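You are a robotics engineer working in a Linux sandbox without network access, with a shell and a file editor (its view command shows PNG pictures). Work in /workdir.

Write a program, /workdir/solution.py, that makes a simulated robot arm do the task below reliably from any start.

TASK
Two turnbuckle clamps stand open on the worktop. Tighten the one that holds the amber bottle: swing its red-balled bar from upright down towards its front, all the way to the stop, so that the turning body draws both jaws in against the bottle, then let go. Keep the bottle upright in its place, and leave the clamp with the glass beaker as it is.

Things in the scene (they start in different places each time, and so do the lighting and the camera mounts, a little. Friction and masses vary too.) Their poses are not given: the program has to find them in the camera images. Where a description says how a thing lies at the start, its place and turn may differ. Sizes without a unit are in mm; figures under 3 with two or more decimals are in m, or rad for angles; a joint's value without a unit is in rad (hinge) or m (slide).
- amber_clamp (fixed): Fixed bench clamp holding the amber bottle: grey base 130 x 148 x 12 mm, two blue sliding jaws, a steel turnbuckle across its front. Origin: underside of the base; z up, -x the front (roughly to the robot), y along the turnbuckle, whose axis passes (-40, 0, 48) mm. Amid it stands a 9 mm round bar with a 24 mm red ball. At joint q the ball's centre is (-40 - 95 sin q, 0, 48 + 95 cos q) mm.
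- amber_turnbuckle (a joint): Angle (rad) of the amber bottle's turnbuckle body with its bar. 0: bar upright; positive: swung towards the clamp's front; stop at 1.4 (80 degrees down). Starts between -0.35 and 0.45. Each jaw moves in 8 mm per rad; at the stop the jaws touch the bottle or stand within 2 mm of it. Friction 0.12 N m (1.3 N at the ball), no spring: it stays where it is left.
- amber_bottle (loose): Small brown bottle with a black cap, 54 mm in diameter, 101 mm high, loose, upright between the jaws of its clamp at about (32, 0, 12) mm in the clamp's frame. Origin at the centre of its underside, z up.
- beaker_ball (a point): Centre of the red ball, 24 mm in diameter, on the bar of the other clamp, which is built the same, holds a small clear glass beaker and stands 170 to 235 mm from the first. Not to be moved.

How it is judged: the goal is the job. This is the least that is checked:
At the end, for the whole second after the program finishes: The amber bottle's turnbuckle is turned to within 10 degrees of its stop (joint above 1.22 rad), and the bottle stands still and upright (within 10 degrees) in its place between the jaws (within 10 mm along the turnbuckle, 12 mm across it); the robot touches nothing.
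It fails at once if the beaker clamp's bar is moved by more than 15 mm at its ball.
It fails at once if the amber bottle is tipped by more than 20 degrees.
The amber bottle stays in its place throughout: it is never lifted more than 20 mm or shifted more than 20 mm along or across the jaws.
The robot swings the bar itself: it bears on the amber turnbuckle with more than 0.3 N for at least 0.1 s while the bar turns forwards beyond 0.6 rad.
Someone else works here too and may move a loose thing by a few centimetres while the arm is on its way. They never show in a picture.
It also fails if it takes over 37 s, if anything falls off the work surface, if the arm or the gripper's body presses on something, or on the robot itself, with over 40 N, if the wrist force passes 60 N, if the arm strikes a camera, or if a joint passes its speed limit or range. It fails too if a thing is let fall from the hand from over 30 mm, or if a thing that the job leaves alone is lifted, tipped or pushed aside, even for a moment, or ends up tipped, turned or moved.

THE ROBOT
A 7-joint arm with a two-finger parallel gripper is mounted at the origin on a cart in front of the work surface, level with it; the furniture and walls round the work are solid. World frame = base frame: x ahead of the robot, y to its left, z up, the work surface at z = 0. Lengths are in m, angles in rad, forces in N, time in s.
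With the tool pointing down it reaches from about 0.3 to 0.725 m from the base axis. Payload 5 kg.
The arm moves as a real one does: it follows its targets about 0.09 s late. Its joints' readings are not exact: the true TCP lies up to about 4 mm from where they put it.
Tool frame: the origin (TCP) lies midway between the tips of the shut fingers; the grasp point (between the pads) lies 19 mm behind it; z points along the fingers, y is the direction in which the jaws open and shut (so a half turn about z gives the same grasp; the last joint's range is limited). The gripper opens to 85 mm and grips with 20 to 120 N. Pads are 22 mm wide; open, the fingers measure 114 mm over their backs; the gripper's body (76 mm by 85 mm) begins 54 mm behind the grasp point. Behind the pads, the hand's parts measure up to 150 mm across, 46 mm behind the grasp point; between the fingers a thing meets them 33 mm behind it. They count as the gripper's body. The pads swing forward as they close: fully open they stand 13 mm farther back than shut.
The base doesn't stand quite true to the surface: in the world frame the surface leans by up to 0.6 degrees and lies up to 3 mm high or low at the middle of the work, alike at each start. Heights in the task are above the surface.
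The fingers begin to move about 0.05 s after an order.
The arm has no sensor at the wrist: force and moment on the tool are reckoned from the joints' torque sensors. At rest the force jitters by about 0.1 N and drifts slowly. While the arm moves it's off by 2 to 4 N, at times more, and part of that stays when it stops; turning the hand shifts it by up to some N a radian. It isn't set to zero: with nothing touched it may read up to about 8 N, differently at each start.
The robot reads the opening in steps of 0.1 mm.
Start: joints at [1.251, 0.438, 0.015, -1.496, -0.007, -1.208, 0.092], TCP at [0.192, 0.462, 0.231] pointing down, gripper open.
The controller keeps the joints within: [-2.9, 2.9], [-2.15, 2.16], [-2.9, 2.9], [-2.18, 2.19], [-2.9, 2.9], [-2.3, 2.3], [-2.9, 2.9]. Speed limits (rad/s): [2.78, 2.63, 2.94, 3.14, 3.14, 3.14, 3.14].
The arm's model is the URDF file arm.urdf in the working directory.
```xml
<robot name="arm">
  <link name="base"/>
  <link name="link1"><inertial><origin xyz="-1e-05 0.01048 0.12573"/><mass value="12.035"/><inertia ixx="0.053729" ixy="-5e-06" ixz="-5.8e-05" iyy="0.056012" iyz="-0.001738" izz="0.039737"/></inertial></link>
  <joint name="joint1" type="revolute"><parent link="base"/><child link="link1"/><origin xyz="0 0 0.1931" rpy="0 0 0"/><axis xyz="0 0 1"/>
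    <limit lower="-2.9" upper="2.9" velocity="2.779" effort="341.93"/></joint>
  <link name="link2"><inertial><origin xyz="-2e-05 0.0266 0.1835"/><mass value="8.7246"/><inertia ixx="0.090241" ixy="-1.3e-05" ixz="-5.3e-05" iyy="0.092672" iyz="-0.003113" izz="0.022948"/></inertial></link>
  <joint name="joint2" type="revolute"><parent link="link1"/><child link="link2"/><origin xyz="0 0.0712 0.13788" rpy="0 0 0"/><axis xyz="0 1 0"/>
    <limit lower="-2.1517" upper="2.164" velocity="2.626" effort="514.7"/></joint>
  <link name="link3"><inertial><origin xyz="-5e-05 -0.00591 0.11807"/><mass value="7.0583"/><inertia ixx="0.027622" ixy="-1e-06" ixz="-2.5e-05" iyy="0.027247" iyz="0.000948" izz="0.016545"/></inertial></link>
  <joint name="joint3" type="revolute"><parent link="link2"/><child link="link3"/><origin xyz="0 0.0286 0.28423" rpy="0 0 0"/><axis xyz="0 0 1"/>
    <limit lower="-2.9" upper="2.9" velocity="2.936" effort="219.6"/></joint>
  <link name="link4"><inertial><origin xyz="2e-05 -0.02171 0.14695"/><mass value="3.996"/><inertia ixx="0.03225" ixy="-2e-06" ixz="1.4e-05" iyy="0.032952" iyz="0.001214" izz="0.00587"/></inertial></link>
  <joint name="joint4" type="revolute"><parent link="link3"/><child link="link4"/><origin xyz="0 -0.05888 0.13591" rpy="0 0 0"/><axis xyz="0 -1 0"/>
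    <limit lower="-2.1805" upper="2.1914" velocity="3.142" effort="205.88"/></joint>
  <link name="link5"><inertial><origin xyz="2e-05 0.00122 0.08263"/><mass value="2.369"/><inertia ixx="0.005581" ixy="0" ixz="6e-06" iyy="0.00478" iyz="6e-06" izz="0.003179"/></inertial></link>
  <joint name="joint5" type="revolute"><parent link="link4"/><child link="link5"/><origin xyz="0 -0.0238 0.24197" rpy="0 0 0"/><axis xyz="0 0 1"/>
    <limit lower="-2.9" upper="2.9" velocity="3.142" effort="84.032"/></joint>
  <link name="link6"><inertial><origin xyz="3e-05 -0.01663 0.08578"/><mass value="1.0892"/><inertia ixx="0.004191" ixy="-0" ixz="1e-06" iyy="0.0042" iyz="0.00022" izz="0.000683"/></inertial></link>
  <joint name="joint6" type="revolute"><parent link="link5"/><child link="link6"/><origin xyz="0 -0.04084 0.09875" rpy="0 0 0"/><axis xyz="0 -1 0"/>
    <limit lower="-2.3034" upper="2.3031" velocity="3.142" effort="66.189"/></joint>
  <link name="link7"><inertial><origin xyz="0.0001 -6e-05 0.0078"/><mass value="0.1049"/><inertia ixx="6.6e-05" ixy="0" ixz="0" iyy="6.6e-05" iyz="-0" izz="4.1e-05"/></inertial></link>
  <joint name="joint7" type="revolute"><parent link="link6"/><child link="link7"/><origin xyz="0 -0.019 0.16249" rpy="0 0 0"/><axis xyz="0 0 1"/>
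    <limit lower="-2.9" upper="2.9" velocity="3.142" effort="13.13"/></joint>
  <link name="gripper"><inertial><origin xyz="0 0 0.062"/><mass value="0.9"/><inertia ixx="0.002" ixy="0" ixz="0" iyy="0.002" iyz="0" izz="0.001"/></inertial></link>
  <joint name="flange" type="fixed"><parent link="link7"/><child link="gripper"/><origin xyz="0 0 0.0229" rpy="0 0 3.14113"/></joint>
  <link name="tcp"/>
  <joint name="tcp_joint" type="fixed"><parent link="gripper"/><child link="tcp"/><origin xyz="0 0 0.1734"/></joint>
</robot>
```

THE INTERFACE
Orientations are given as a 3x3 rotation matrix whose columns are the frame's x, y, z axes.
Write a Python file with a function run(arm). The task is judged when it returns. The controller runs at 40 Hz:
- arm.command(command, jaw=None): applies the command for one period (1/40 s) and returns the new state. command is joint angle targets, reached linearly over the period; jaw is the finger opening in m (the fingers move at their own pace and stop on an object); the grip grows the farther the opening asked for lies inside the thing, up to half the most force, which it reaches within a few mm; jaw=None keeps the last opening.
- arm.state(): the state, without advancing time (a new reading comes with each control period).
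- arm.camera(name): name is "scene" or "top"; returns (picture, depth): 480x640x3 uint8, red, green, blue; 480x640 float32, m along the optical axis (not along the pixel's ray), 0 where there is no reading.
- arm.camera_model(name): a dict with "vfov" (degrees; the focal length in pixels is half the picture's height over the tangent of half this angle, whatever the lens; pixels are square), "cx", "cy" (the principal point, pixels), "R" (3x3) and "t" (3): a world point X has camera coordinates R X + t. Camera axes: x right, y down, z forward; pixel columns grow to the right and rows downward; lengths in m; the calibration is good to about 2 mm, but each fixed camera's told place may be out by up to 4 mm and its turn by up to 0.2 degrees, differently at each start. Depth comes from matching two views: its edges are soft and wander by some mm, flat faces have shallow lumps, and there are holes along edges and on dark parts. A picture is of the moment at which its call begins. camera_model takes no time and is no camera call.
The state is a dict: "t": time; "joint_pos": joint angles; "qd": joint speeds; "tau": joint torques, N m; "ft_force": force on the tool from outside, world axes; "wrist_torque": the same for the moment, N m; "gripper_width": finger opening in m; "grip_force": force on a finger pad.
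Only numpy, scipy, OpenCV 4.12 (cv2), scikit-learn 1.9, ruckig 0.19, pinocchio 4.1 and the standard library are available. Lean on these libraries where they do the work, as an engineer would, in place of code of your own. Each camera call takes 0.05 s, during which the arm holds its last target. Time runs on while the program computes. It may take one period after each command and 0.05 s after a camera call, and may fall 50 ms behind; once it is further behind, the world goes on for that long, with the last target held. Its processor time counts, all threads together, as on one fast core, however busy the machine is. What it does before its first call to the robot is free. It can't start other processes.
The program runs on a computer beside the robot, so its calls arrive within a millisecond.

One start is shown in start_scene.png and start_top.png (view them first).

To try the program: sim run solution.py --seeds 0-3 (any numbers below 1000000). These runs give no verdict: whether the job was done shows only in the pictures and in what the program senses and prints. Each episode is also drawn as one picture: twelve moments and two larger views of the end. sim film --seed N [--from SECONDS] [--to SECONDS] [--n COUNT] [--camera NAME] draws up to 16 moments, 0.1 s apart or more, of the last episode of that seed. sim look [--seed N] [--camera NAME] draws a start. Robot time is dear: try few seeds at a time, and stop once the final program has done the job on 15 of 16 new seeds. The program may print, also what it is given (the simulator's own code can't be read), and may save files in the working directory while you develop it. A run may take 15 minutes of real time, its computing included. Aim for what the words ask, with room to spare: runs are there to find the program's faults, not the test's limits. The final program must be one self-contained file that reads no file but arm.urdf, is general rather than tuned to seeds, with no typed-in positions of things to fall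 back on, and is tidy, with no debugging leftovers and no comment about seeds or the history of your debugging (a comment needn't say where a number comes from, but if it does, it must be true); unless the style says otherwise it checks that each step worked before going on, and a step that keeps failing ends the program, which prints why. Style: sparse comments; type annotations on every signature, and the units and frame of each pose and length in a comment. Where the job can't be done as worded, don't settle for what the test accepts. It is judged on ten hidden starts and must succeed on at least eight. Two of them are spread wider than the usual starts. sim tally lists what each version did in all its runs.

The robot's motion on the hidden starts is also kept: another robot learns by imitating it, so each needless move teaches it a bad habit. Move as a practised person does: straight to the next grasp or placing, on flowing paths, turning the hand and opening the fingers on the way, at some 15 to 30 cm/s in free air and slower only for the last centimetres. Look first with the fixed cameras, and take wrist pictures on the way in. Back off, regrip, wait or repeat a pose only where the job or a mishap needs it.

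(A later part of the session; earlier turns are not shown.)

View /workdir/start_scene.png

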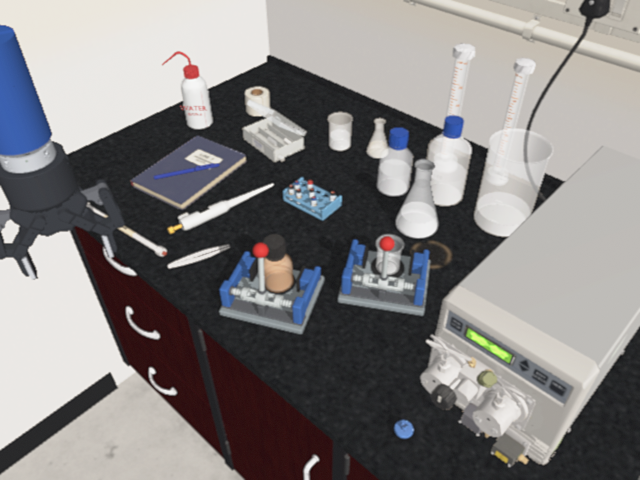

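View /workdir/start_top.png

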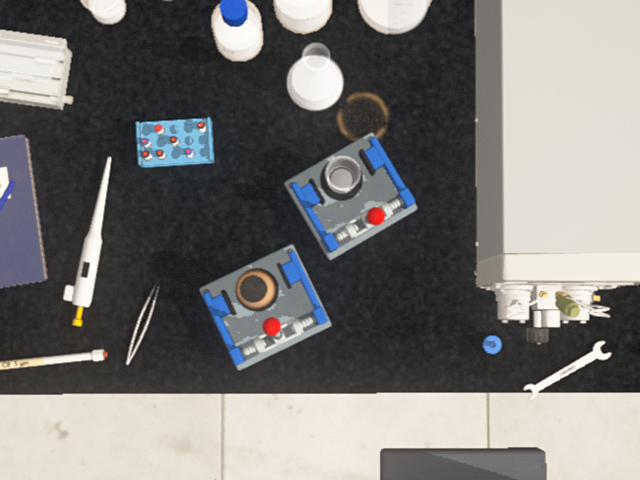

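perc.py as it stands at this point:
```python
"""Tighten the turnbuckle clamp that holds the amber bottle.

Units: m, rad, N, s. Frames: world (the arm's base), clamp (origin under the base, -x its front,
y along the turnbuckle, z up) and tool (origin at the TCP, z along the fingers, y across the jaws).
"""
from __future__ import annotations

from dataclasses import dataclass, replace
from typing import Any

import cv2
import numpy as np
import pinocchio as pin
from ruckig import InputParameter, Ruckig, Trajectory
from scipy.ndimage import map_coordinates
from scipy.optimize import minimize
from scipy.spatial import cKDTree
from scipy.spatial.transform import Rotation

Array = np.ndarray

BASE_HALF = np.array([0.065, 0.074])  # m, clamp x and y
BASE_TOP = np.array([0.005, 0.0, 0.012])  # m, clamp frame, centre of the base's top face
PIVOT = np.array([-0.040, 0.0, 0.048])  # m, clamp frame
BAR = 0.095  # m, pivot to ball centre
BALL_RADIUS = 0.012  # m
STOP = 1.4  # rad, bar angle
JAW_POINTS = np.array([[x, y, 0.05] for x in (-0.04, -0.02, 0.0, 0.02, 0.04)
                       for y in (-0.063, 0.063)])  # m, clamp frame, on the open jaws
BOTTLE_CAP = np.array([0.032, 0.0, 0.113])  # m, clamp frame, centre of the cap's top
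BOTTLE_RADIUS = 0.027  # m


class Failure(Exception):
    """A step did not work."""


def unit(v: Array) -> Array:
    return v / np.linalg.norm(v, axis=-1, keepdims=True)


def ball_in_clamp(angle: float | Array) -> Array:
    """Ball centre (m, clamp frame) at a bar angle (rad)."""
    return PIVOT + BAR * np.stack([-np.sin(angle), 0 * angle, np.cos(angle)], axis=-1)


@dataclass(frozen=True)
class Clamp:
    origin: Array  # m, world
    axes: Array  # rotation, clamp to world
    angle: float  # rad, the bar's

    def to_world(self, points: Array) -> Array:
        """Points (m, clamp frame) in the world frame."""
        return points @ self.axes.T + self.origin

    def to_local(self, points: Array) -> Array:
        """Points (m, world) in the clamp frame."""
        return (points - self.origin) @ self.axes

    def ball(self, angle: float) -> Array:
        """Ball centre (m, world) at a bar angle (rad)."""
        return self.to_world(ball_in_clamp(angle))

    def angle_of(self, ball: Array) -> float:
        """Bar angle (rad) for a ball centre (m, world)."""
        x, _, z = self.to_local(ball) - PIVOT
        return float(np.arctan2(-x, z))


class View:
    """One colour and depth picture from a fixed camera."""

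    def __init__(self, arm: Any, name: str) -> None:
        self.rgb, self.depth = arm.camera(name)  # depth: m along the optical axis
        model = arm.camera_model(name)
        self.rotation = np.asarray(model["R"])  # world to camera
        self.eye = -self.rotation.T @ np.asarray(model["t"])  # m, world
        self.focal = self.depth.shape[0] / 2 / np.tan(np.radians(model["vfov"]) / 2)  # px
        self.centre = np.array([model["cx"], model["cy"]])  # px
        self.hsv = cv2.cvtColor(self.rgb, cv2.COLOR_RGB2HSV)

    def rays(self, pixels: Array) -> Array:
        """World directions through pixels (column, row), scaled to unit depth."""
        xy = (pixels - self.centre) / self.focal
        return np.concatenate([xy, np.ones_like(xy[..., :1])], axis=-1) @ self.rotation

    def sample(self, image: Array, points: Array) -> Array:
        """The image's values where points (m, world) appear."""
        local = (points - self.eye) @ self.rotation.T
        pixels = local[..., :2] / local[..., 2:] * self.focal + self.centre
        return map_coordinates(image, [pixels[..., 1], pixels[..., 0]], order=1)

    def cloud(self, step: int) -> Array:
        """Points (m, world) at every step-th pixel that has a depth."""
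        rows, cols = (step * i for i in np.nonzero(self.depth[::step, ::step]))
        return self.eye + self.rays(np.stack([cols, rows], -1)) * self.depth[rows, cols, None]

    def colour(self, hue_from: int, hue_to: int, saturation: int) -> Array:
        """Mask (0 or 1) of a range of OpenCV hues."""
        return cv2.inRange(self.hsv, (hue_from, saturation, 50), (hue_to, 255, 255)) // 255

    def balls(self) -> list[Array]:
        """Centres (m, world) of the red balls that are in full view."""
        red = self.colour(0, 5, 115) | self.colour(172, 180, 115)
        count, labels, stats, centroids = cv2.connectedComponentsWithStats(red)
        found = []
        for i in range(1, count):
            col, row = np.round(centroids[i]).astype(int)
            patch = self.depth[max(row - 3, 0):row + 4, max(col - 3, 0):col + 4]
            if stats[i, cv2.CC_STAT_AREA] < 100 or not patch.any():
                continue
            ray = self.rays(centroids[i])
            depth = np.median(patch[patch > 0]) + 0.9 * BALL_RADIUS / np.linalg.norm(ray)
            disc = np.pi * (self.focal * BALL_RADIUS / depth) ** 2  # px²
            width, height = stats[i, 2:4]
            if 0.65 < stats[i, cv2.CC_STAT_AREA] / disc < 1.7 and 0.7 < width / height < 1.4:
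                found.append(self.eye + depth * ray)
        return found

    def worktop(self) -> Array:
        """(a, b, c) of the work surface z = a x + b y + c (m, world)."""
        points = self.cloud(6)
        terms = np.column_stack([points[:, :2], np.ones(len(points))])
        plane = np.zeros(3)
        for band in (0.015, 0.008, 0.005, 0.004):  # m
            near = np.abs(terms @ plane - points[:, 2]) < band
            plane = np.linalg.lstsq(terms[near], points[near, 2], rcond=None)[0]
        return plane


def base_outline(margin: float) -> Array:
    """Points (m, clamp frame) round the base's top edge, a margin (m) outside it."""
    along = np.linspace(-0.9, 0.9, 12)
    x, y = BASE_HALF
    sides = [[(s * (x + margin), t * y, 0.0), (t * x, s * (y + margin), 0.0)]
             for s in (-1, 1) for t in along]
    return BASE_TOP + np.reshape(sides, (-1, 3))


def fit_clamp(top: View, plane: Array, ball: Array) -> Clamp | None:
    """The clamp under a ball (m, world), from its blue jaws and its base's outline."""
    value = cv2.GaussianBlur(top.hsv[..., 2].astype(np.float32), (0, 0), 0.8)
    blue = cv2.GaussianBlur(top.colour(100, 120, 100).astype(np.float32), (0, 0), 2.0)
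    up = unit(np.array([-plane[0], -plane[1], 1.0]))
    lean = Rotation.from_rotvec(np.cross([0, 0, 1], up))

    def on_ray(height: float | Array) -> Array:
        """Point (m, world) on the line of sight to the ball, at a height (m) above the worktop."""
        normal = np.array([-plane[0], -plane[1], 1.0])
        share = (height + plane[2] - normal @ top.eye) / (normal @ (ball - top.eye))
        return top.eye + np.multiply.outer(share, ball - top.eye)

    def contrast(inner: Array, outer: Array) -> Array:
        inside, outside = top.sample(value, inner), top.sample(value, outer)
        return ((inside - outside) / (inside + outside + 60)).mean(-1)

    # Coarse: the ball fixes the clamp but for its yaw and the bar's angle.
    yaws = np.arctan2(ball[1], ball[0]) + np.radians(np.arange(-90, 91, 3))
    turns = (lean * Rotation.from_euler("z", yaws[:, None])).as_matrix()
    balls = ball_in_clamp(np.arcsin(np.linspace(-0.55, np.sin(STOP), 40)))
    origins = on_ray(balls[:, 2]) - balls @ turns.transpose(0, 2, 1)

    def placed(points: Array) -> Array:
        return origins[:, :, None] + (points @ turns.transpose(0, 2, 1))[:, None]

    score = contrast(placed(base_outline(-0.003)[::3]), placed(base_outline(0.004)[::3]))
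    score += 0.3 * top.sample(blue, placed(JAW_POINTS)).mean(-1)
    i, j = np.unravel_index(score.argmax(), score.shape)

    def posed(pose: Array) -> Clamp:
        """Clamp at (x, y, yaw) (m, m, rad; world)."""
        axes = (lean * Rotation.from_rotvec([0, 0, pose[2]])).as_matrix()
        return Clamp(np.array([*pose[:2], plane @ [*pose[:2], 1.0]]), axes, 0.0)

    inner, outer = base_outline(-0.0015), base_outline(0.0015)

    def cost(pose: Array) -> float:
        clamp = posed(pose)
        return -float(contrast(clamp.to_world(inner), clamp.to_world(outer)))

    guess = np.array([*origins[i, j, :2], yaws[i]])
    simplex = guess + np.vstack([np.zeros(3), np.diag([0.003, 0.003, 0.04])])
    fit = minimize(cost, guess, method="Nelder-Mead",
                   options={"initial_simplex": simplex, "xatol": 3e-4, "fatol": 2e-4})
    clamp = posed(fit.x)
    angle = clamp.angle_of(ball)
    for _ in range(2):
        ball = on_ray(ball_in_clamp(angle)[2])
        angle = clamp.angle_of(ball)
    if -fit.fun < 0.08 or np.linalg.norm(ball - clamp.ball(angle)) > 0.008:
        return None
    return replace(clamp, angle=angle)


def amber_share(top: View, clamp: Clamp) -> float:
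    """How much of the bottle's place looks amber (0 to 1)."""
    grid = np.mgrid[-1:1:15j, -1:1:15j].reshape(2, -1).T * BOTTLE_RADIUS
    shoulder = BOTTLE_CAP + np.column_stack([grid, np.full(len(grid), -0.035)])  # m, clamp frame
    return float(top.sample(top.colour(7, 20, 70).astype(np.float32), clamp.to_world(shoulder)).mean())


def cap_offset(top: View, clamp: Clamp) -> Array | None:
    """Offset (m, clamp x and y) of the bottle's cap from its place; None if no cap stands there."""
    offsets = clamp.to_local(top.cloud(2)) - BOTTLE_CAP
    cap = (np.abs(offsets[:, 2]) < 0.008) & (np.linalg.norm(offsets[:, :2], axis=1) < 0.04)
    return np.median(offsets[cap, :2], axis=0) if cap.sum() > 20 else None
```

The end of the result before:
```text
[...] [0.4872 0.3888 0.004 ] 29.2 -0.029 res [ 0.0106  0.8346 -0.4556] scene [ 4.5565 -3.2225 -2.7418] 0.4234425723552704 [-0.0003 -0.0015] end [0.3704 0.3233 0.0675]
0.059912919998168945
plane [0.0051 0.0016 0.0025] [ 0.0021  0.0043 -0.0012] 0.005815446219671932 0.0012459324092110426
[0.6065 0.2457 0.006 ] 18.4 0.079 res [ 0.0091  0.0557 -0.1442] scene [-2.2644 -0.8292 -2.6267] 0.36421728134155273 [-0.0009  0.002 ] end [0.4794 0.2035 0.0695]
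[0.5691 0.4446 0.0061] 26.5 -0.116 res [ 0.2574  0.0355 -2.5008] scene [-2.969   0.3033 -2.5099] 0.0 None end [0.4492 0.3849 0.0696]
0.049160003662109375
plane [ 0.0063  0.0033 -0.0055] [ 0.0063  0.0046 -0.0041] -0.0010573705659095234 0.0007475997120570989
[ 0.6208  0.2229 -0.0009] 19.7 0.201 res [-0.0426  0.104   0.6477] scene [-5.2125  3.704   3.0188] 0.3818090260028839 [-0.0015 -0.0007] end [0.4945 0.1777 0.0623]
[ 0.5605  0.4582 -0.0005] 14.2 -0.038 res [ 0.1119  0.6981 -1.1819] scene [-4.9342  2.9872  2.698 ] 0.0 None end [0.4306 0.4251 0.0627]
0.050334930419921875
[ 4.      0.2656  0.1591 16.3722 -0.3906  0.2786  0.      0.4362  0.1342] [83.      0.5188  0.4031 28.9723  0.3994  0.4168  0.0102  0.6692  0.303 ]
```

```bash
cd /workdir; sed -i 's/clamp.ball(angle)) > 0.008/clamp.ball(angle)) > 0.01/' perc.py; cat > mot.py <<'E'


def find_amber_clamp(top: View, scene: View) -> Clamp:
    """The amber bottle's clamp, placed midway between where the two cameras put its ball."""
    plane = top.worktop()
    clamps = [clamp for ball in top.balls() if (clamp := fit_clamp(top, plane, ball))]
    clamp = max(clamps, key=lambda c: amber_share(top, c), default=None)
    if clamp is None or amber_share(top, clamp) < 0.1:
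        raise Failure("no clamp with an amber bottle is in view")
    offset = cap_offset(top, clamp)
    if offset is None or np.abs(offset).max() > 0.015:
        raise Failure("the amber bottle doesn't stand in its place between the jaws")
    ball = clamp.ball(clamp.angle)
    shifts = [seen - ball for seen in scene.balls() if np.linalg.norm(seen - ball) < 0.02]
    return replace(clamp, origin=clamp.origin + shifts[0] / 2) if shifts else clamp


def hand_pose(clamp: Clamp, hand: Array, angle: float, roll: float) -> pin.SE3:
    """TCP pose (m, world) that holds the ball at a bar angle (rad).

    hand is the upright tool's rotation in the clamp frame. It leans sideways as the bar goes
    down, by roll (rad, about clamp x) at the stop.
    """
    share = np.clip((angle - clamp.angle) / max(STOP - clamp.angle, 0.3), 0, 1)
    rotation = clamp.axes @ pin.exp3(np.array([share * roll, 0.0, 0.0])) @ hand
    return pin.SE3(rotation, clamp.ball(angle) + GRASP_DEPTH * rotation[:, 2])


def choose_roll(top: View, clamp: Clamp, hand: Array, tcp: Array) -> float:
    """The least lean (rad) that keeps the hand, now at tcp (m, world), clear during the swing."""
    points = top.cloud(3)
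    x, y, z = clamp.to_local(points).T
    near = (np.abs(x + 0.08) < 0.2) & (np.abs(y) < 0.2) & (z > 0.025)
    own_clamp = (np.abs(x) < 0.08) & (np.abs(y) < 0.085) | (np.abs(x) < 0.16) & (np.abs(y) < 0.03)
    own_hand = (np.linalg.norm((points - tcp)[:, :2], axis=1) < 0.1) & (z > tcp[2] - 0.03)
    points = points[near & ~own_clamp & ~own_hand]

    def clearance(roll: float) -> float:
        gaps = [CLEARANCE]
        for angle in np.linspace(clamp.angle, STOP, 5):
            pose = hand_pose(clamp, hand, angle, roll)
            local = (points - pose.translation) @ pose.rotation
            outside = np.maximum(np.abs(local[:, None] - HAND_BOXES[:, 0]) - HAND_BOXES[:, 1], 0)
            distances = np.sort(np.linalg.norm(outside, axis=-1).min(axis=1))
            gaps.extend(distances[3:4])  # the nearest few may be stray readings
        return min(gaps)

    roll = max(np.radians([0, -8, 8, -16, 16, -24, 24, -32, 32]), key=clearance)
    if clearance(roll) < 0.003:
        raise Failure("there is no room for the hand beside the bar")
    return float(roll)


def profile(length: float, speed: float, acceleration: float, end_speed: float = 0.0) -> Array:
    """Jerk-limited progress from rest over a length (m or rad), one value for each period."""
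    goal = InputParameter(1)
    goal.target_position, goal.target_velocity = [length], [end_speed]
    goal.max_velocity, goal.max_acceleration = [speed], [acceleration]
    goal.max_jerk = [6 * acceleration]
    trajectory = Trajectory(1)
    Ruckig(1).calculate(goal, trajectory)
    times = np.arange(1, np.ceil(trajectory.duration / PERIOD) + 1) * PERIOD
    return np.array([trajectory.at_time(t)[0][0] for t in times])


def excess(force: float, band: float) -> float:
    """The part of a force (N) outside a dead band (N)."""
    return force - float(np.clip(force, -band, band))


class Robot:
    """Cartesian control of the arm."""

    def __init__(self, arm: Any) -> None:
        self.model = pin.buildModelFromUrdf("arm.urdf")
        self.data = self.model.createData()
        self.tcp = self.model.getFrameId("tcp")
        self.arm = arm
        self.state = arm.state()
        self.target = np.array(self.state["joint_pos"])  # rad
        self.pose = self.forward(self.target)  # commanded TCP pose, m, world
        self.force = np.array(self.state["ft_force"])  # N, world, smoothed
        self.zero = self.force.copy()  # N, world

    def forward(self, joints: Array) -> pin.SE3:
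        """TCP pose (m, world) at joint angles (rad)."""
        pin.framesForwardKinematics(self.model, self.data, joints)
        return self.data.oMf[self.tcp].copy()

    @property
    def load(self) -> Array:
        """Force on the tool (N, world) since it was last zeroed."""
        return self.force - self.zero

    @property
    def width(self) -> float:
        """Finger opening (m)."""
        return self.state["gripper_width"]

    def step(self, pose: pin.SE3, jaw: float | None = None) -> None:
        """Command a TCP pose (m, world) and an opening (m) for one period."""
        joints = self.target.copy()
        for _ in range(3):
            error = pin.log6(self.forward(joints).actInv(pose)).vector
            jacobian = pin.computeFrameJacobian(self.model, self.data, joints, self.tcp)
            joints += jacobian.T @ np.linalg.solve(jacobian @ jacobian.T + 1e-5 * np.eye(6), error)
        if (np.linalg.norm(error) > 0.002
                or np.any(joints < self.model.lowerPositionLimit + 0.02)
                or np.any(joints > self.model.upperPositionLimit - 0.02)
                or np.any(np.abs(joints - self.target) > 0.8 * PERIOD * self.model.velocityLimit)):
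            raise Failure("the arm can't follow the path")
        self.target, self.pose = joints, pose
        self.state = self.arm.command(joints, jaw)
        self.force += 0.6 * (self.state["ft_force"] - self.force)

    def shift(self, offset: Array, jaw: float | None = None) -> None:
        """Move the TCP by an offset (m, world) in one period, at an opening (m)."""
        self.step(pin.SE3(self.pose.rotation, self.pose.translation + offset), jaw)

    def travel(self, corners: list[Array], rotation: Array, jaw: float) -> None:
        """Follow a Bezier curve by its corners (m, world), turning to a rotation (world) and
        taking an opening (m) on the way."""
        start = self.pose
        curve = BPoly(np.array([start.translation, *corners])[:, None], [0, 1])
        knots = np.linspace(0, 1, 400)
        lengths = np.r_[0, np.linalg.norm(np.diff(curve(knots), axis=0), axis=1).cumsum()]
        turn = pin.log3(start.rotation.T @ rotation)
        self.zero = self.force.copy()
        for length in profile(lengths[-1], TRAVEL_SPEED, TRAVEL_ACCELERATION):
            share = min(length / lengths[-1] / 0.9, 1.0)
            turned = start.rotation @ pin.exp3(turn * share**2 * (3 - 2 * share))
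            self.step(pin.SE3(turned, curve(np.interp(length, lengths, knots))), jaw)
            if np.linalg.norm(self.load) > BUMP_FORCE:
                raise Failure("the hand met something on its way")


def reach(robot: Robot, goal: pin.SE3) -> None:
    """Sweep over the bench and come down on the ball, to a TCP pose (m, world)."""
    up = np.array([0.0, 0.0, 1.0])
    end = goal.translation
    midway = (robot.pose.translation + end) / 2
    midway[2] = max(robot.pose.translation[2], end[2] + 0.1)
    robot.travel([midway, end + 0.11 * up, end + 0.06 * up, end], goal.rotation, OPENING)


def grasp(robot: Robot) -> None:
    """Close on the ball, giving way sideways to whichever pad touches first."""
    across = robot.pose.rotation[:, 1]
    jaw = OPENING
    for _ in range(4):
        jaw -= CLOSING_SPEED * PERIOD
        robot.step(robot.pose, jaw)
    robot.zero = robot.force.copy()
    for _ in range(int(3 / PERIOD)):
        side = robot.load @ across
        if jaw == GRIP and abs(side) < 2.0 and robot.state["grip_force"] > 2.0:
            break
        if abs(side) < 6.0:
            jaw = max(jaw - CLOSING_SPEED * PERIOD, GRIP)
        robot.shift(across * YIELD * excess(side, 0.7) * PERIOD, jaw)
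    check_hold(robot)


def check_hold(robot: Robot) -> None:
    if robot.state["grip_force"] < 1.0 or abs(robot.width - 2 * BALL_RADIUS) > 0.004:
        raise Failure("the ball isn't between the pads")


def swing(robot: Robot, clamp: Clamp, hand: Array, roll: float) -> float:
    """Draw the ball along its arc until the stop is felt; returns the bar's angle (rad)."""
    offset = robot.pose.translation - hand_pose(clamp, hand, clamp.angle, roll).translation
    slow_from = max(STOP - 0.07, clamp.angle + 0.02)
    fast = clamp.angle + profile(slow_from - clamp.angle, SWING_SPEED, 3.0, CREEP_SPEED)
    slow = np.arange(fast[-1], STOP + 0.2, CREEP_SPEED * PERIOD)[1:]
    for angle in np.r_[fast, slow]:
        outward = unit(clamp.ball(angle) - clamp.to_world(PIVOT))
        along_axis = clamp.axes[:, 1]
        for free in (outward, along_axis):
            offset = offset + free * YIELD * excess(robot.load @ free, 3.0) * PERIOD
        pose = hand_pose(clamp, hand, angle, roll)
        robot.step(pin.SE3(pose.rotation, pose.translation + offset))
        check_hold(robot)
        resistance = robot.load @ np.cross(along_axis, outward)
        if angle > STOP - 0.1 and resistance > STOP_FORCE:
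            return angle
        if np.linalg.norm(robot.load) > BUMP_FORCE:
            raise Failure(f"the bar jammed at {angle:.2f} rad")
    raise Failure("the stop was not felt")


def let_go(robot: Robot) -> None:
    """Open the fingers and draw the hand up and away from the ball."""
    for _ in range(int(1 / PERIOD)):
        robot.step(robot.pose, OPENING)
        if robot.width > OPENING - 0.008:
            break
    else:
        raise Failure("the fingers didn't open")
    tcp, back = robot.pose.translation, -robot.pose.rotation[:, 2]
    robot.travel([tcp + 0.05 * back, tcp + 0.1 * back], robot.pose.rotation, OPENING)


def run(arm: Any) -> None:
    robot = Robot(arm)
    try:
        top, scene = View(arm, "top"), View(arm, "scene")
        clamp = find_amber_clamp(top, scene)
        hand = np.diag([1.0, -1.0, -1.0])
        if (clamp.axes @ hand)[:, 1] @ robot.pose.rotation[:, 1] < 0:
            hand = np.diag([-1.0, 1.0, -1.0])
        roll = choose_roll(top, clamp, hand, robot.pose.translation)
        print(clamp.origin, clamp.angle, roll, arm.state()["t"])
        reach(robot, hand_pose(clamp, hand, clamp.angle, roll))
        print('grasp',arm.state()["t"])
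        grasp(robot)
        print('swing',arm.state()["t"])
        print(swing(robot, clamp, hand, roll),arm.state()["t"])
        let_go(robot)
        scene=View(arm,'scene');top=View(arm,'top')
        print([(clamp.angle_of(b),clamp.to_local(b)) for v in (scene,top) for b in v.balls()])
    except Failure as failure:
        print(f"Stopped: {failure}.")
E
python - <<'E'
s=open('perc.py').read()
s=s.replace("from scipy.ndimage","from scipy.interpolate import BPoly\nfrom scipy.ndimage").replace("from scipy.spatial import cKDTree\n","")
s=s.replace("BOTTLE_RADIUS = 0.027  # m\n","""BOTTLE_RADIUS = 0.027  # m

# Centre and half size (m, tool frame) of the fingers, their links, and the body with the wrist.
HAND_BOXES = np.array([[[0, 0, -0.020], [0.014, 0.045, 0.020]],
                       [[0, 0, -0.070], [0.020, 0.070, 0.030]],
                       [[0, 0, -0.170], [0.045, 0.045, 0.097]]])
CLEARANCE = 0.025  # m, wanted round the hand
GRASP_DEPTH = 0.017  # m, ball centre behind the TCP
OPENING = 0.046  # m
GRIP = 0.0225  # m, opening asked for on the ball

PERIOD = 1 / 40  # s
TRAVEL_SPEED = 0.28  # m/s
TRAVEL_ACCELERATION = 0.6  # m/s²
CLOSING_SPEED = 0.035  # m/s
SWING_SPEED = 1.4  # rad/s
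CREEP_SPEED = 0.15  # rad/s
YIELD = 0.0008  # m/s for each N
STOP_FORCE = 8.0  # N
BUMP_FORCE = 25.0  # N
""")
open('solution.py','w').write(s+open('mot.py').read())
E
cat > tail.py <<'E'

_run=run
def run(arm):
    import pickle,time
    log=[];pics=[]
    class W:
        def state(s): return arm.state()
        def camera_model(s,n): return arm.camera_model(n)
        def camera(s,n):
            r=arm.camera(n);pics.append((n,r,arm.camera_model(n)));return r
        def command(s,c,jaw=None):
            r=arm.command(c,jaw);log.append((np.array(c),jaw,r));return r
    try: _run(W())
    finally:
        k='logs/%d.pkl'%time.time_ns();print(k);pickle.dump((log,pics),open(k,'wb'))
E
cat > show.py <<'E'
import pickle,sys,numpy as np,pinocchio as pin
np.set_printoptions(precision=1,suppress=True,linewidth=200,sign=' ',floatmode='fixed')
M=pin.buildModelFromUrdf('arm.urdf');D=M.createData()
def fk(q): pin.framesForwardKinematics(M,D,q);return D.oMf[M.getFrameId('tcp')].copy()
log,_=pickle.load(open(sys.argv[1],'rb'));f0=log[0][2]['ft_force']
for i,(c,j,s) in enumerate(log):
    if s['t']<float(sys.argv[2]) and i%6 or i%int(sys.argv[3]): continue
    a,b=fk(c),fk(s['joint_pos'])
    print('%.3f'%s['t'],a.translation*1e3,(a.translation-b.translation)*1e3,'F',(s['ft_force']-f0)@a.rotation,'jaw',j and round(j*1e3,1),round(s['gripper_width']*1e3,1),round(s['grip_force'],1))
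E
mkdir -p logs; cat solution.py tail.py > dev.py; sim run dev.py --seeds 0; python show.py $(ls logs/* | tail -1) 1.4 1
```

```text
seed 0: ran (4.84 s, 0.07 s of it while the program computed)
  peaks (forces smoothed over 0.04 s; joint_speed as a share of its limit): {'wrist_N': 32.5, 'joint_speed': 0.17}
  printed:
    [0.60541609 0.24523744 0.00470528] 0.07875407589805827 0.0 0.1667
    grasp 2.5667
    swing 3.2917
    Stopped: the bar jammed at 0.12 rad.
    logs/1799217602009487073.pkl
seed 0 drawn, picture: /workdir/pics/film_5_0.png
1 run
0.192 [ 192.1  461.2  230.8] [ 0.0 -0.0 -0.0] F [ 0.0  0.0  0.0] jaw 46.0 85.4 0.0
0.342 [ 194.8  459.5  230.8] [ 2.7 -1.7  0.0] F [-0.2 -0.1 -0.1] jaw 46.0 69.7 0.0
0.492 [ 207.5  451.5  230.8] [11.5 -8.0  0.0] F [-0.1 -1.9  1.0] jaw 46.0 47.9 0.0
0.642 [ 231.7  436.3  230.9] [ 17.5 -11.7  -0.2] F [-0.2 -1.5 -0.2] jaw 46.0 46.0 0.0
0.792 [ 265.2  415.3  231.1] [ 20.0 -12.6  -0.6] F [ 1.1 -1.3  0.1] jaw 46.0 46.0 0.0
0.942 [ 300.8  392.9  231.2] [ 21.2 -10.3  -1.8] F [-0.7  0.6  0.3] jaw 46.0 46.0 0.0
1.092 [ 336.3  370.5  231.0] [ 19.9 -11.3  -4.2] F [ 0.2  0.8  0.1] jaw 46.0 46.0 0.0
1.242 [ 371.9  348.2  230.3] [ 18.8 -12.7  -4.3] F [ 0.6  1.3  0.1] jaw 46.0 46.0 0.0
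1.392 [ 407.4  325.8  228.7] [ 18.9 -12.4  -4.8] F [ 2.1  1.8  1.6] jaw 46.0 46.0 0.0
1.417 [ 413.3  322.1  228.4] [ 18.8 -12.4  -4.9] F [ 1.8  1.9  0.6] jaw 46.0 46.0 0.0
1.442 [ 419.2  318.4  228.0] [ 18.8 -12.3  -5.1] F [ 2.3  3.2 -0.1] jaw 46.0 46.0 0.0
1.467 [ 425.2  314.7  227.5] [ 18.8 -12.3  -5.3] F [ 2.0  2.9 -0.0] jaw 46.0 46.0 0.0
1.492 [ 431.1  311.0  227.0] [ 18.8 -12.3  -5.5] F [ 2.1  3.3  0.6] jaw 46.0 46.0 0.0
1.517 [ 437.0  307.3  226.5] [ 18.7 -12.2  -5.7] F [ 2.0  2.9 -0.5] jaw 46.0 46.0 0.0
1.542 [ 442.9  303.5  225.8] [ 18.7 -12.2  -5.9] F [ 1.5  3.5  0.4] jaw 46.0 46.0 0.0
1.567 [ 448.8  299.8  225.2] [ 18.7 -12.1  -6.1] F [ 1.7  2.7  0.6] jaw 46.0 46.0 0.0
1.592 [ 454.7  296.1  224.4] [ 18.6 -12.1  -6.4] F [ 2.8  3.0  0.1] jaw 46.0 46.0 0.0
1.617 [ 460.6  292.4  223.6] [ 18.6 -12.0  -6.7] F [ 2.9  4.4 -0.1] jaw 46.0 46.0 0.0
1.642 [ 466.4  288.7  222.7] [ 18.5 -12.0  -6.9] F [ 3.8  4.6 -0.2] jaw 46.0 46.0 0.0
1.667 [ 472.3  285.1  221.7] [ 18.5 -11.9  -7.3] F [ 2.9  2.6  0.9] jaw 46.0 46.0 0.0
1.692 [ 478.1  281.4  220.6] [ 18.4 -11.9  -7.6] F [ 1.9  3.9  0.4] jaw 46.0 46.0 0.0
1.717 [ 484.0  277.7  219.4] [ 18.3 -11.8  -8.0] F [ 3.4  4.0  0.6] jaw 46.0 46.0 0.0
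1.742 [ 489.8  274.0  218.1] [ 18.2 -11.8  -8.5] F [ 4.5  4.5  0.4] jaw 46.0 46.0 0.0
1.767 [ 495.6  270.4  216.6] [ 18.1 -11.7  -8.9] F [ 3.5  4.1  1.1] jaw 46.0 46.0 0.0
1.792 [ 501.4  266.8  215.0] [ 18.0 -11.6  -9.5] F [ 3.4  4.2  0.2] jaw 46.0 46.0 0.0
1.817 [ 507.1  263.2  213.1] [ 17.8 -11.5 -10.1] F [ 3.8  5.0  0.2] jaw 46.0 46.0 0.0
1.842 [ 512.7  259.6  211.0] [ 17.6 -11.3 -10.9] F [ 2.7  4.0  0.2] jaw 46.0 46.0 0.0
1.867 [ 518.3  256.1  208.7] [ 17.3 -11.0 -11.7] F [ 3.5  3.6  0.6] jaw 46.0 46.0 0.0
1.892 [ 523.8  252.7  206.1] [ 16.8 -10.5 -12.7] F [ 4.3  4.2  0.0] jaw 46.0 46.0 0.0
1.917 [ 529.2  249.3  203.1] [ 16.2  -9.8 -13.9] F [ 4.3  4.7  0.1] jaw 46.0 46.0 0.0
1.942 [ 534.3  246.1  199.7] [ 15.4  -8.9 -15.4] F [ 4.2  4.3 -0.2] jaw 46.0 46.0 0.0
1.967 [ 539.2  243.0  195.8] [ 14.5  -7.8 -17.0] F [ 4.7  4.2 -0.2] jaw 46.0 46.0 0.0
1.992 [ 543.6  240.2  191.5] [ 13.4  -6.2 -18.7] F [ 4.6  4.9  0.1] jaw 46.0 46.0 0.0
2.017 [ 547.6  237.7  186.8] [ 12.2  -4.1 -20.5] F [ 3.8  4.6 -0.5] jaw 46.0 46.0 0.0
2.042 [ 550.9  235.6  181.8] [ 11.0  -1.7 -22.2] F [ 4.9  5.4 -0.1] jaw 46.0 46.0 0.0
2.067 [ 553.5  234.0  176.6] [  9.7   0.8 -23.6] F [ 2.7  6.5  0.3] jaw 46.0 46.0 0.0
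2.092 [ 555.5  232.7  171.4] [  7.6   3.0 -24.4] F [ 3.6  5.9 -0.0] jaw 46.0 46.0 0.0
2.117 [ 557.0  231.8  166.3] [  5.1   4.8 -24.6] F [ 3.9  6.1 -0.2] jaw 46.0 46.0 0.0
2.142 [ 558.0  231.2  161.4] [  2.7   6.5 -24.1] F [ 5.3  6.3  0.4] jaw 46.0 46.0 0.0
2.167 [ 558.6  230.8  156.9] [  0.7   7.6 -23.3] F [ 4.3  6.3  1.1] jaw 46.0 46.0 0.0
2.192 [ 559.1  230.5  152.7] [ -1.3   8.1 -22.5] F [ 4.6  6.7 -0.5] jaw 46.0 46.0 0.0
2.217 [ 559.4  230.3  148.8] [ -2.9   8.3 -21.5] F [ 3.3  5.8  0.8] jaw 46.0 46.0 0.0
2.242 [ 559.5  230.2  145.4] [ -4.1   8.4 -20.3] F [ 4.2  5.8 -0.2] jaw 46.0 46.0 0.0
2.267 [ 559.6  230.1  142.2] [ -4.6   8.4 -19.0] F [ 3.4  5.7 -0.1] jaw 46.0 46.0 0.0
2.292 [ 559.7  230.1  139.5] [ -4.8   8.4 -17.5] F [ 3.9  4.8  0.2] jaw 46.0 46.0 0.0
2.317 [ 559.7  230.1  137.2] [ -4.6   8.4 -16.1] F [ 4.4  5.2  0.3] jaw 46.0 46.0 0.0
2.342 [ 559.7  230.1  135.2] [ -4.5   8.5 -14.6] F [ 4.6  6.1  1.2] jaw 46.0 46.0 0.0
2.367 [ 559.7  230.1  133.6] [ -4.2   8.6 -13.0] F [ 3.7  6.0  1.8] jaw 46.0 46.0 0.0
2.392 [ 559.7  230.1  132.3] [ -4.0   8.7 -11.5] F [ 3.7  6.0  1.4] jaw 46.0 46.0 0.0
2.417 [ 559.7  230.1  131.4] [-3.7  8.6 -9.9] F [ 3.7  5.7  1.0] jaw 46.0 46.0 0.0
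2.442 [ 559.7  230.1  130.8] [-3.5  8.4 -8.4] F [ 3.9  6.0  0.5] jaw 46.0 46.0 0.0
2.467 [ 559.7  230.1  130.4] [-3.2  7.9 -7.0] F [ 4.2  5.7  0.4] jaw 46.0 46.0 0.0
2.492 [ 559.7  230.1  130.2] [-2.9  7.2 -5.8] F [ 3.9  6.7  1.4] jaw 46.0 46.0 0.0
2.517 [ 559.7  230.1  130.2] [-2.6  6.4 -4.7] F [ 4.2  6.5  0.8] jaw 46.0 46.0 0.0
2.542 [ 559.7  230.1  130.2] [-2.4  5.5 -3.8] F [ 3.9  6.2  0.5] jaw 46.0 46.0 0.0
2.567 [ 559.7  230.1  130.2] [-2.2  4.6 -3.2] F [ 4.6  6.4  0.3] jaw 46.0 46.0 0.0
2.592 [ 559.7  230.1  130.2] [-2.0  3.7 -2.8] F [ 4.7  6.0  0.4] jaw 45.1 46.0 0.0
2.617 [ 559.7  230.1  130.2] [-1.8  3.0 -2.5] F [ 4.8  6.1  0.3] jaw 44.2 46.0 0.0
2.642 [ 559.7  230.1  130.2] [-1.6  2.3 -2.3] F [ 5.0  6.3  0.3] jaw 43.4 45.3 0.0
2.667 [ 559.7  230.1  130.2] [-1.4  1.8 -2.2] F [ 4.6  6.1  0.4] jaw 42.5 44.5 0.0
2.692 [ 559.7  230.1  130.2] [-1.3  1.4 -2.1] F [ 4.4  6.2  0.5] jaw 41.6 43.5 0.0
2.717 [ 559.7  230.1  130.2] [-1.2  1.1 -2.1] F [ 4.4  5.9  0.7] jaw 40.7 42.7 0.0
2.742 [ 559.7  230.1  130.2] [-1.1  0.8 -2.0] F [ 4.2  6.3  0.7] jaw 39.9 41.8 0.0
2.767 [ 559.7  230.1  130.2] [-1.0  0.7 -1.9] F [ 4.5  6.1  0.7] jaw 39.0 41.0 0.0
2.792 [ 559.7  230.1  130.2] [-1.0  0.5 -1.9] F [ 4.4  6.1  0.5] jaw 38.1 40.0 0.0
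2.817 [ 559.7  230.1  130.2] [-0.9  0.5 -1.7] F [ 4.3  6.5  0.5] jaw 37.2 39.2 0.0
2.842 [ 559.7  230.1  130.2] [-0.9  0.4 -1.6] F [ 4.3  6.5  0.6] jaw 36.4 38.3 0.0
2.867 [ 559.7  230.1  130.2] [-0.8  0.3 -1.5] F [ 3.9  6.5  0.4] jaw 35.5 37.4 0.0
2.892 [ 559.7  230.1  130.2] [-0.8  0.3 -1.3] F [ 4.2  6.6  0.5] jaw 34.6 36.5 0.0
2.917 [ 559.7  230.1  130.2] [-0.7  0.3 -1.2] F [ 4.5  6.2  0.5] jaw 33.7 35.7 0.0
2.942 [ 559.7  230.1  130.2] [-0.7  0.2 -1.0] F [ 4.8  6.4  0.2] jaw 32.9 34.9 0.0
2.967 [ 559.7  230.1  130.2] [-0.6  0.2 -0.9] F [ 4.6  6.2  0.1] jaw 32.0 33.9 0.0
2.992 [ 559.7  230.1  130.2] [-0.6  0.1 -0.8] F [ 4.5  6.1  0.5] jaw 31.1 33.1 0.0
3.017 [ 559.7  230.1  130.2] [-0.5  0.1 -0.7] F [ 4.5  6.3  0.4] jaw 30.2 32.2 0.0
3.042 [ 559.7  230.1  130.2] [-0.5  0.1 -0.6] F [ 4.8  6.0  0.4] jaw 29.4 31.4 0.0
3.067 [ 559.7  230.1  130.2] [-0.5  0.0 -0.5] F [ 5.0  6.3  0.5] jaw 28.5 30.4 0.0
3.092 [ 559.7  230.1  130.2] [-0.4  0.0 -0.4] F [ 5.1  6.1  0.5] jaw 27.6 29.6 0.0
3.117 [ 559.7  230.1  130.2] [-0.4 -0.0 -0.4] F [ 5.1  6.4  0.6] jaw 26.7 28.7 0.0
3.142 [ 559.7  230.1  130.2] [-0.4 -0.0 -0.4] F [ 5.1  6.5  0.4] jaw 25.9 27.8 0.0
3.167 [ 559.7  230.1  130.2] [-0.3  0.0 -0.3] F [ 5.0  6.2  0.8] jaw 25.0 26.9 0.0
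3.192 [ 559.7  230.1  130.2] [-0.1  0.1 -0.1] F [ 5.1  6.5  0.6] jaw 24.1 26.1 0.0
3.217 [ 559.7  230.1  130.2] [ 0.0  0.2 -0.0] F [ 5.1  6.4  0.3] jaw 23.2 25.2 0.0
3.242 [ 559.7  230.1  130.2] [ 0.1  0.2  0.0] F [ 5.4  5.1 -0.3] jaw 22.5 24.3 0.6
3.267 [ 559.7  230.1  130.2] [ 0.2  0.0  0.0] F [ 6.1  2.1 -3.1] jaw 22.5 23.5 3.5
3.292 [ 559.7  230.1  130.2] [ 0.2 -0.1  0.0] F [ 5.3  4.6 -7.1] jaw 22.5 22.9 13.2
3.317 [ 559.7  230.1  130.2] [ 0.2 -0.1  0.1] F [ 5.4  6.0 -7.8] jaw None 22.8 14.5
3.342 [ 559.7  230.1  130.3] [ 0.2 -0.1  0.2] F [ 5.4  6.1 -7.7] jaw None 22.8 14.6
3.367 [ 559.6  230.1  130.4] [ 0.1 -0.2  0.2] F [ 5.2  6.5 -8.0] jaw None 22.8 14.6
3.392 [ 559.4  230.0  130.5] [-0.1 -0.2  0.3] F [ 5.5  6.3 -7.9] jaw None 22.8 14.6
3.417 [ 559.1  229.9  130.5] [-0.3 -0.3  0.4] F [ 5.5  6.3 -7.7] jaw None 22.8 14.6
3.442 [ 558.8  229.8  130.6] [-0.7 -0.4  0.5] F [ 5.4  6.2 -7.8] jaw None 22.8 14.6
3.467 [ 558.2  229.6  130.6] [-1.2 -0.6  0.5] F [ 5.6  5.8 -8.4] jaw None 22.8 14.6
3.492 [ 557.5  229.4  130.7] [-1.7 -0.8  0.7] F [  5.0   5.8 -13.7] jaw None 22.8 14.9
3.517 [ 556.6  229.1  130.7] [-2.4 -1.0  1.0] F [  3.9   6.8 -24.5] jaw None 22.8 15.5
3.542 [ 555.5  228.7  130.9] [-3.2 -1.4  1.5] F [  3.8   9.3 -30.3] jaw None 22.8 15.8
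```

```bash
cd /workdir; python -c "import matplotlib" ; cat > j.py <<'E'
import pickle,sys,numpy as np
np.set_printoptions(precision=1,suppress=True,linewidth=200,floatmode='fixed')
log,_=pickle.load(open(sys.argv[1],'rb'))
c=np.array([l[0] for l in log]);q=np.array([l[2]['joint_pos'] for l in log]);v=np.gradient(c,axis=0)*40
for i in range(0,len(c),3): print(i,v[i]*1e3,'  e',(c[i]-q[i])*1e3)
a=np.gradient(v,axis=0)*40
np.set_printoptions(precision=4)
for j in range(7):
    A=np.c_[v[:,j],a[:,j],np.tanh(v[:,j]/.01)][:120];x,*_=np.linalg.lstsq(A,(c-q)[:120,j],rcond=None);print(j,x,np.std(A@x-(c-q)[:120,j]))
E
python j.py $(ls logs/* | tail -1)
```

View /workdir/pics/film_5_0.png

```text
0 [-4.3 -0.7 -1.2 -1.2  0.5  0.5 -5.5]   e [-0.0 -0.0  0.0 -0.0  0.0 -0.0 -0.0]
3 [-30.2  -4.5  -8.2  -8.0   3.7   3.5 -38.5]   e [-1.0 -0.2 -0.3 -0.3  0.1  0.1 -1.3]
6 [ -90.2  -12.9  -25.2  -22.7   11.4   10.0 -112.0]   e [-5.3 -0.8 -1.4 -1.4  0.7  0.6 -6.7]
9 [-163.2  -20.4  -47.8  -36.4   21.4   16.5 -190.0]   e [-13.4  -2.1  -4.2  -3.6   1.9   1.6 -12.3]
12 [-235.2  -22.7  -73.7  -42.2   32.7   20.2 -245.8]   e [-21.1  -3.7  -8.7  -6.7   3.9   3.0 -17.7]
15 [-306.0  -17.5 -103.7  -36.6   45.7   20.1 -271.4]   e [-26.9  -4.4 -12.9  -9.0   5.8   4.5 -21.3]
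18 [-374.9   -2.5 -137.5  -16.5   60.5   15.3 -260.9]   e [-31.4  -3.0 -14.4  -6.9   5.7   5.7 -22.4]
21 [-424.1   22.5 -166.7   18.8   74.0    5.1 -205.6]   e [-35.0  -0.1 -14.9  -2.7   6.8   3.9 -20.5]
24 [-442.0   52.1 -182.6   61.2   82.7   -8.0 -121.8]   e [-37.3   3.2 -16.0   1.2   7.9   3.1 -15.3]
27 [-442.1   80.8 -187.5  102.4   87.7  -21.1  -38.3]   e [-37.4   8.2 -17.1   7.3   8.6   1.9  -8.6]
30 [-442.8  108.7 -188.6  142.1   91.9  -33.7   33.5]   e [-36.6  15.2 -17.3  15.7   9.1  -0.2  -2.0]
33 [-444.6  135.8 -186.0  180.4   95.5  -45.8   93.4]   e [-36.1  21.4 -16.9  20.8   9.4  -3.2   4.1]
36 [-447.6  162.0 -180.0  217.2   98.1  -57.4  141.7]   e [-36.2  24.9 -16.4  23.3   9.7  -7.0  12.9]
39 [-451.4  187.1 -170.5  252.4   99.6  -68.3  178.2]   e [-36.5  26.9 -15.7  26.0   9.9 -11.8  16.5]
42 [-456.1  211.2 -157.5  286.0   99.5  -78.6  203.1]   e [-36.9  28.5 -14.8  29.0  10.0 -13.8  19.6]
45 [-461.4  234.0 -141.3  317.7   97.7  -87.8  216.4]   e [-37.4  30.2 -13.5  32.0   9.9 -14.4  21.5]
48 [-467.1  255.8 -121.7  347.3   93.6  -95.6  218.1]   e [-37.9  32.2 -11.9  34.6   9.7 -15.2  22.4]
51 [-472.9  276.6  -99.0  374.4   87.2 -101.4  208.0]   e [-38.4  34.1 -10.0  37.0   9.3 -15.8  22.3]
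54 [-478.3  296.6  -73.3  398.2   78.0 -104.2  186.2]   e [-39.0  35.9  -7.8  39.2   8.7 -16.2  21.2]
57 [-482.7  316.3  -45.1  417.6   66.2 -102.4  152.4]   e [-39.4  37.6  -5.4  41.1   7.9 -16.3  19.2]
60 [-485.0  336.1  -14.8  430.2   51.7  -93.2  106.5]   e [-39.7  39.3  -2.8  42.5   6.8 -16.0  16.1]
63 [-483.1  356.6   16.4  431.2   35.1  -71.5   48.7]   e [-39.8  41.1  -0.0  43.2   5.6 -14.9  12.0]
66 [-472.3  378.4   46.4  410.5   18.0  -27.0  -20.0]   e [-39.3  43.0   2.8  42.6   4.1 -12.6   6.9]
69 [-440.4  399.2   69.7  343.6    4.2   61.8  -95.0]   e [-37.7  45.0   7.3  39.3   2.8  -7.8   1.0]
72 [-345.6  389.9   71.4  178.7    2.5  216.1 -154.5]   e [-32.8  46.2  12.8  30.2   1.9   2.6  -8.7]
75 [-185.0  316.8   43.9  -45.8   15.9  363.6 -156.7]   e [-21.1  43.2  16.3  12.4   2.4  24.2 -12.6]
78 [ -59.0  225.8    8.8 -158.6   32.4  382.3  -79.1]   e [ -5.5  34.7  14.1  -4.8   4.3  33.4 -10.3]
81 [  -9.9  159.4   -2.3 -159.6   32.1  316.5  -39.0]   e [  4.9  25.1  10.3 -15.7   4.4  32.9  -6.0]
84 [   2.0  108.4   -2.9 -117.2   24.0  223.5  -20.9]   e [  7.6  18.4   8.7 -16.5   4.1  27.2  -3.2]
87 [  2.3  60.9  -1.4 -65.1  13.6 124.9 -10.6]   e [  7.8  14.1   8.5 -10.7   3.0  19.2  -1.7]
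90 [  0.8  21.1  -0.4 -22.1   4.6  42.8  -3.6]   e [ 7.8  9.9  7.4 -4.5  1.9 10.6 -0.8]
93 [ 0.1  2.0 -0.0 -2.0  0.4  4.0 -0.3]   e [ 6.7  6.0  4.9 -1.3  1.0  4.4 -0.3]
96 [ 0.0  0.0  0.0  0.0 -0.0 -0.0 -0.0]   e [ 4.5  3.6  2.5 -0.8  0.5  1.6 -0.1]
99 [ 0.0  0.0  0.0  0.0 -0.0 -0.0  0.0]   e [ 2.5  2.9  1.3 -0.8  0.3  0.9 -0.0]
102 [ 0.0 -0.0 -0.0 -0.0  0.0  0.0 -0.0]   e [ 1.1  2.7  1.0 -0.8  0.2  0.5 -0.0]
105 [ 0.0 -0.0  0.0 -0.0  0.0  0.0 -0.0]   e [ 0.4  2.2  1.0 -0.8  0.2  0.4  0.0]
108 [ 0.0 -0.0 -0.0 -0.0  0.0  0.0 -0.0]   e [ 0.2  1.6  0.8 -0.8  0.1  0.3 -0.0]
111 [0.0 0.0 0.0 0.0 0.0 0.0 0.0]   e [ 0.2  0.9  0.6 -0.8  0.1  0.2 -0.0]
114 [-0.0  0.0  0.0  0.0 -0.0  0.0  0.0]   e [ 0.2  0.4  0.3 -0.8  0.1  0.1 -0.0]
117 [ 0.0 -0.0 -0.0 -0.0  0.0  0.0 -0.0]   e [ 0.1  0.2  0.2 -0.8  0.1  0.1  0.0]
120 [ 0.0 -0.0  0.0 -0.0  0.0  0.0 -0.0]   e [ 0.1  0.1  0.1 -0.1  0.1  0.0 -0.0]
123 [ 1.2  0.1  0.0  0.2 -0.0 -0.1  1.3]   e [-0.0  0.2  0.0  0.4 -0.2  0.0 -0.0]
126 [ 2.4 -8.5 -2.7 -7.0  1.2 -1.8 -0.6]   e [-0.0 -0.0 -0.1  0.3 -0.4 -0.1  0.1]
129 [ 13.6 -29.7 -14.6 -53.4   9.6  22.1  -5.8]   e [ 0.5 -1.3 -0.7 -1.6 -0.1  0.4 -0.1]
132 [  33.4  -66.8  -35.5 -134.5   24.2   63.9  -14.8]   e [ 2.1 -4.8 -2.5 -8.0  1.2  3.7 -0.9]
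0 [ 0.0814 -0.0013  0.0007] 0.0026160603761753764
1 [ 0.1133 -0.0044  0.0030] 0.002248308609671928
2 [ 0.0783 -0.0053  0.0026] 0.003482335270465357
3 [ 0.0998 -0.0050  0.0006] 0.002403914858353776
4 [ 0.0822 -0.0043  0.0017] 0.0004904850717144047
5 [ 0.0758 -0.0071  0.0037] 0.0027779579964319592
6 [ 0.0876 -0.0052  0.0005] 0.0017027106064738096
Traceback (most recent call last):
  File "<string>", line 1, in <module>
    import matplotlib
ModuleNotFoundError: No module named 'matplotlib'
```

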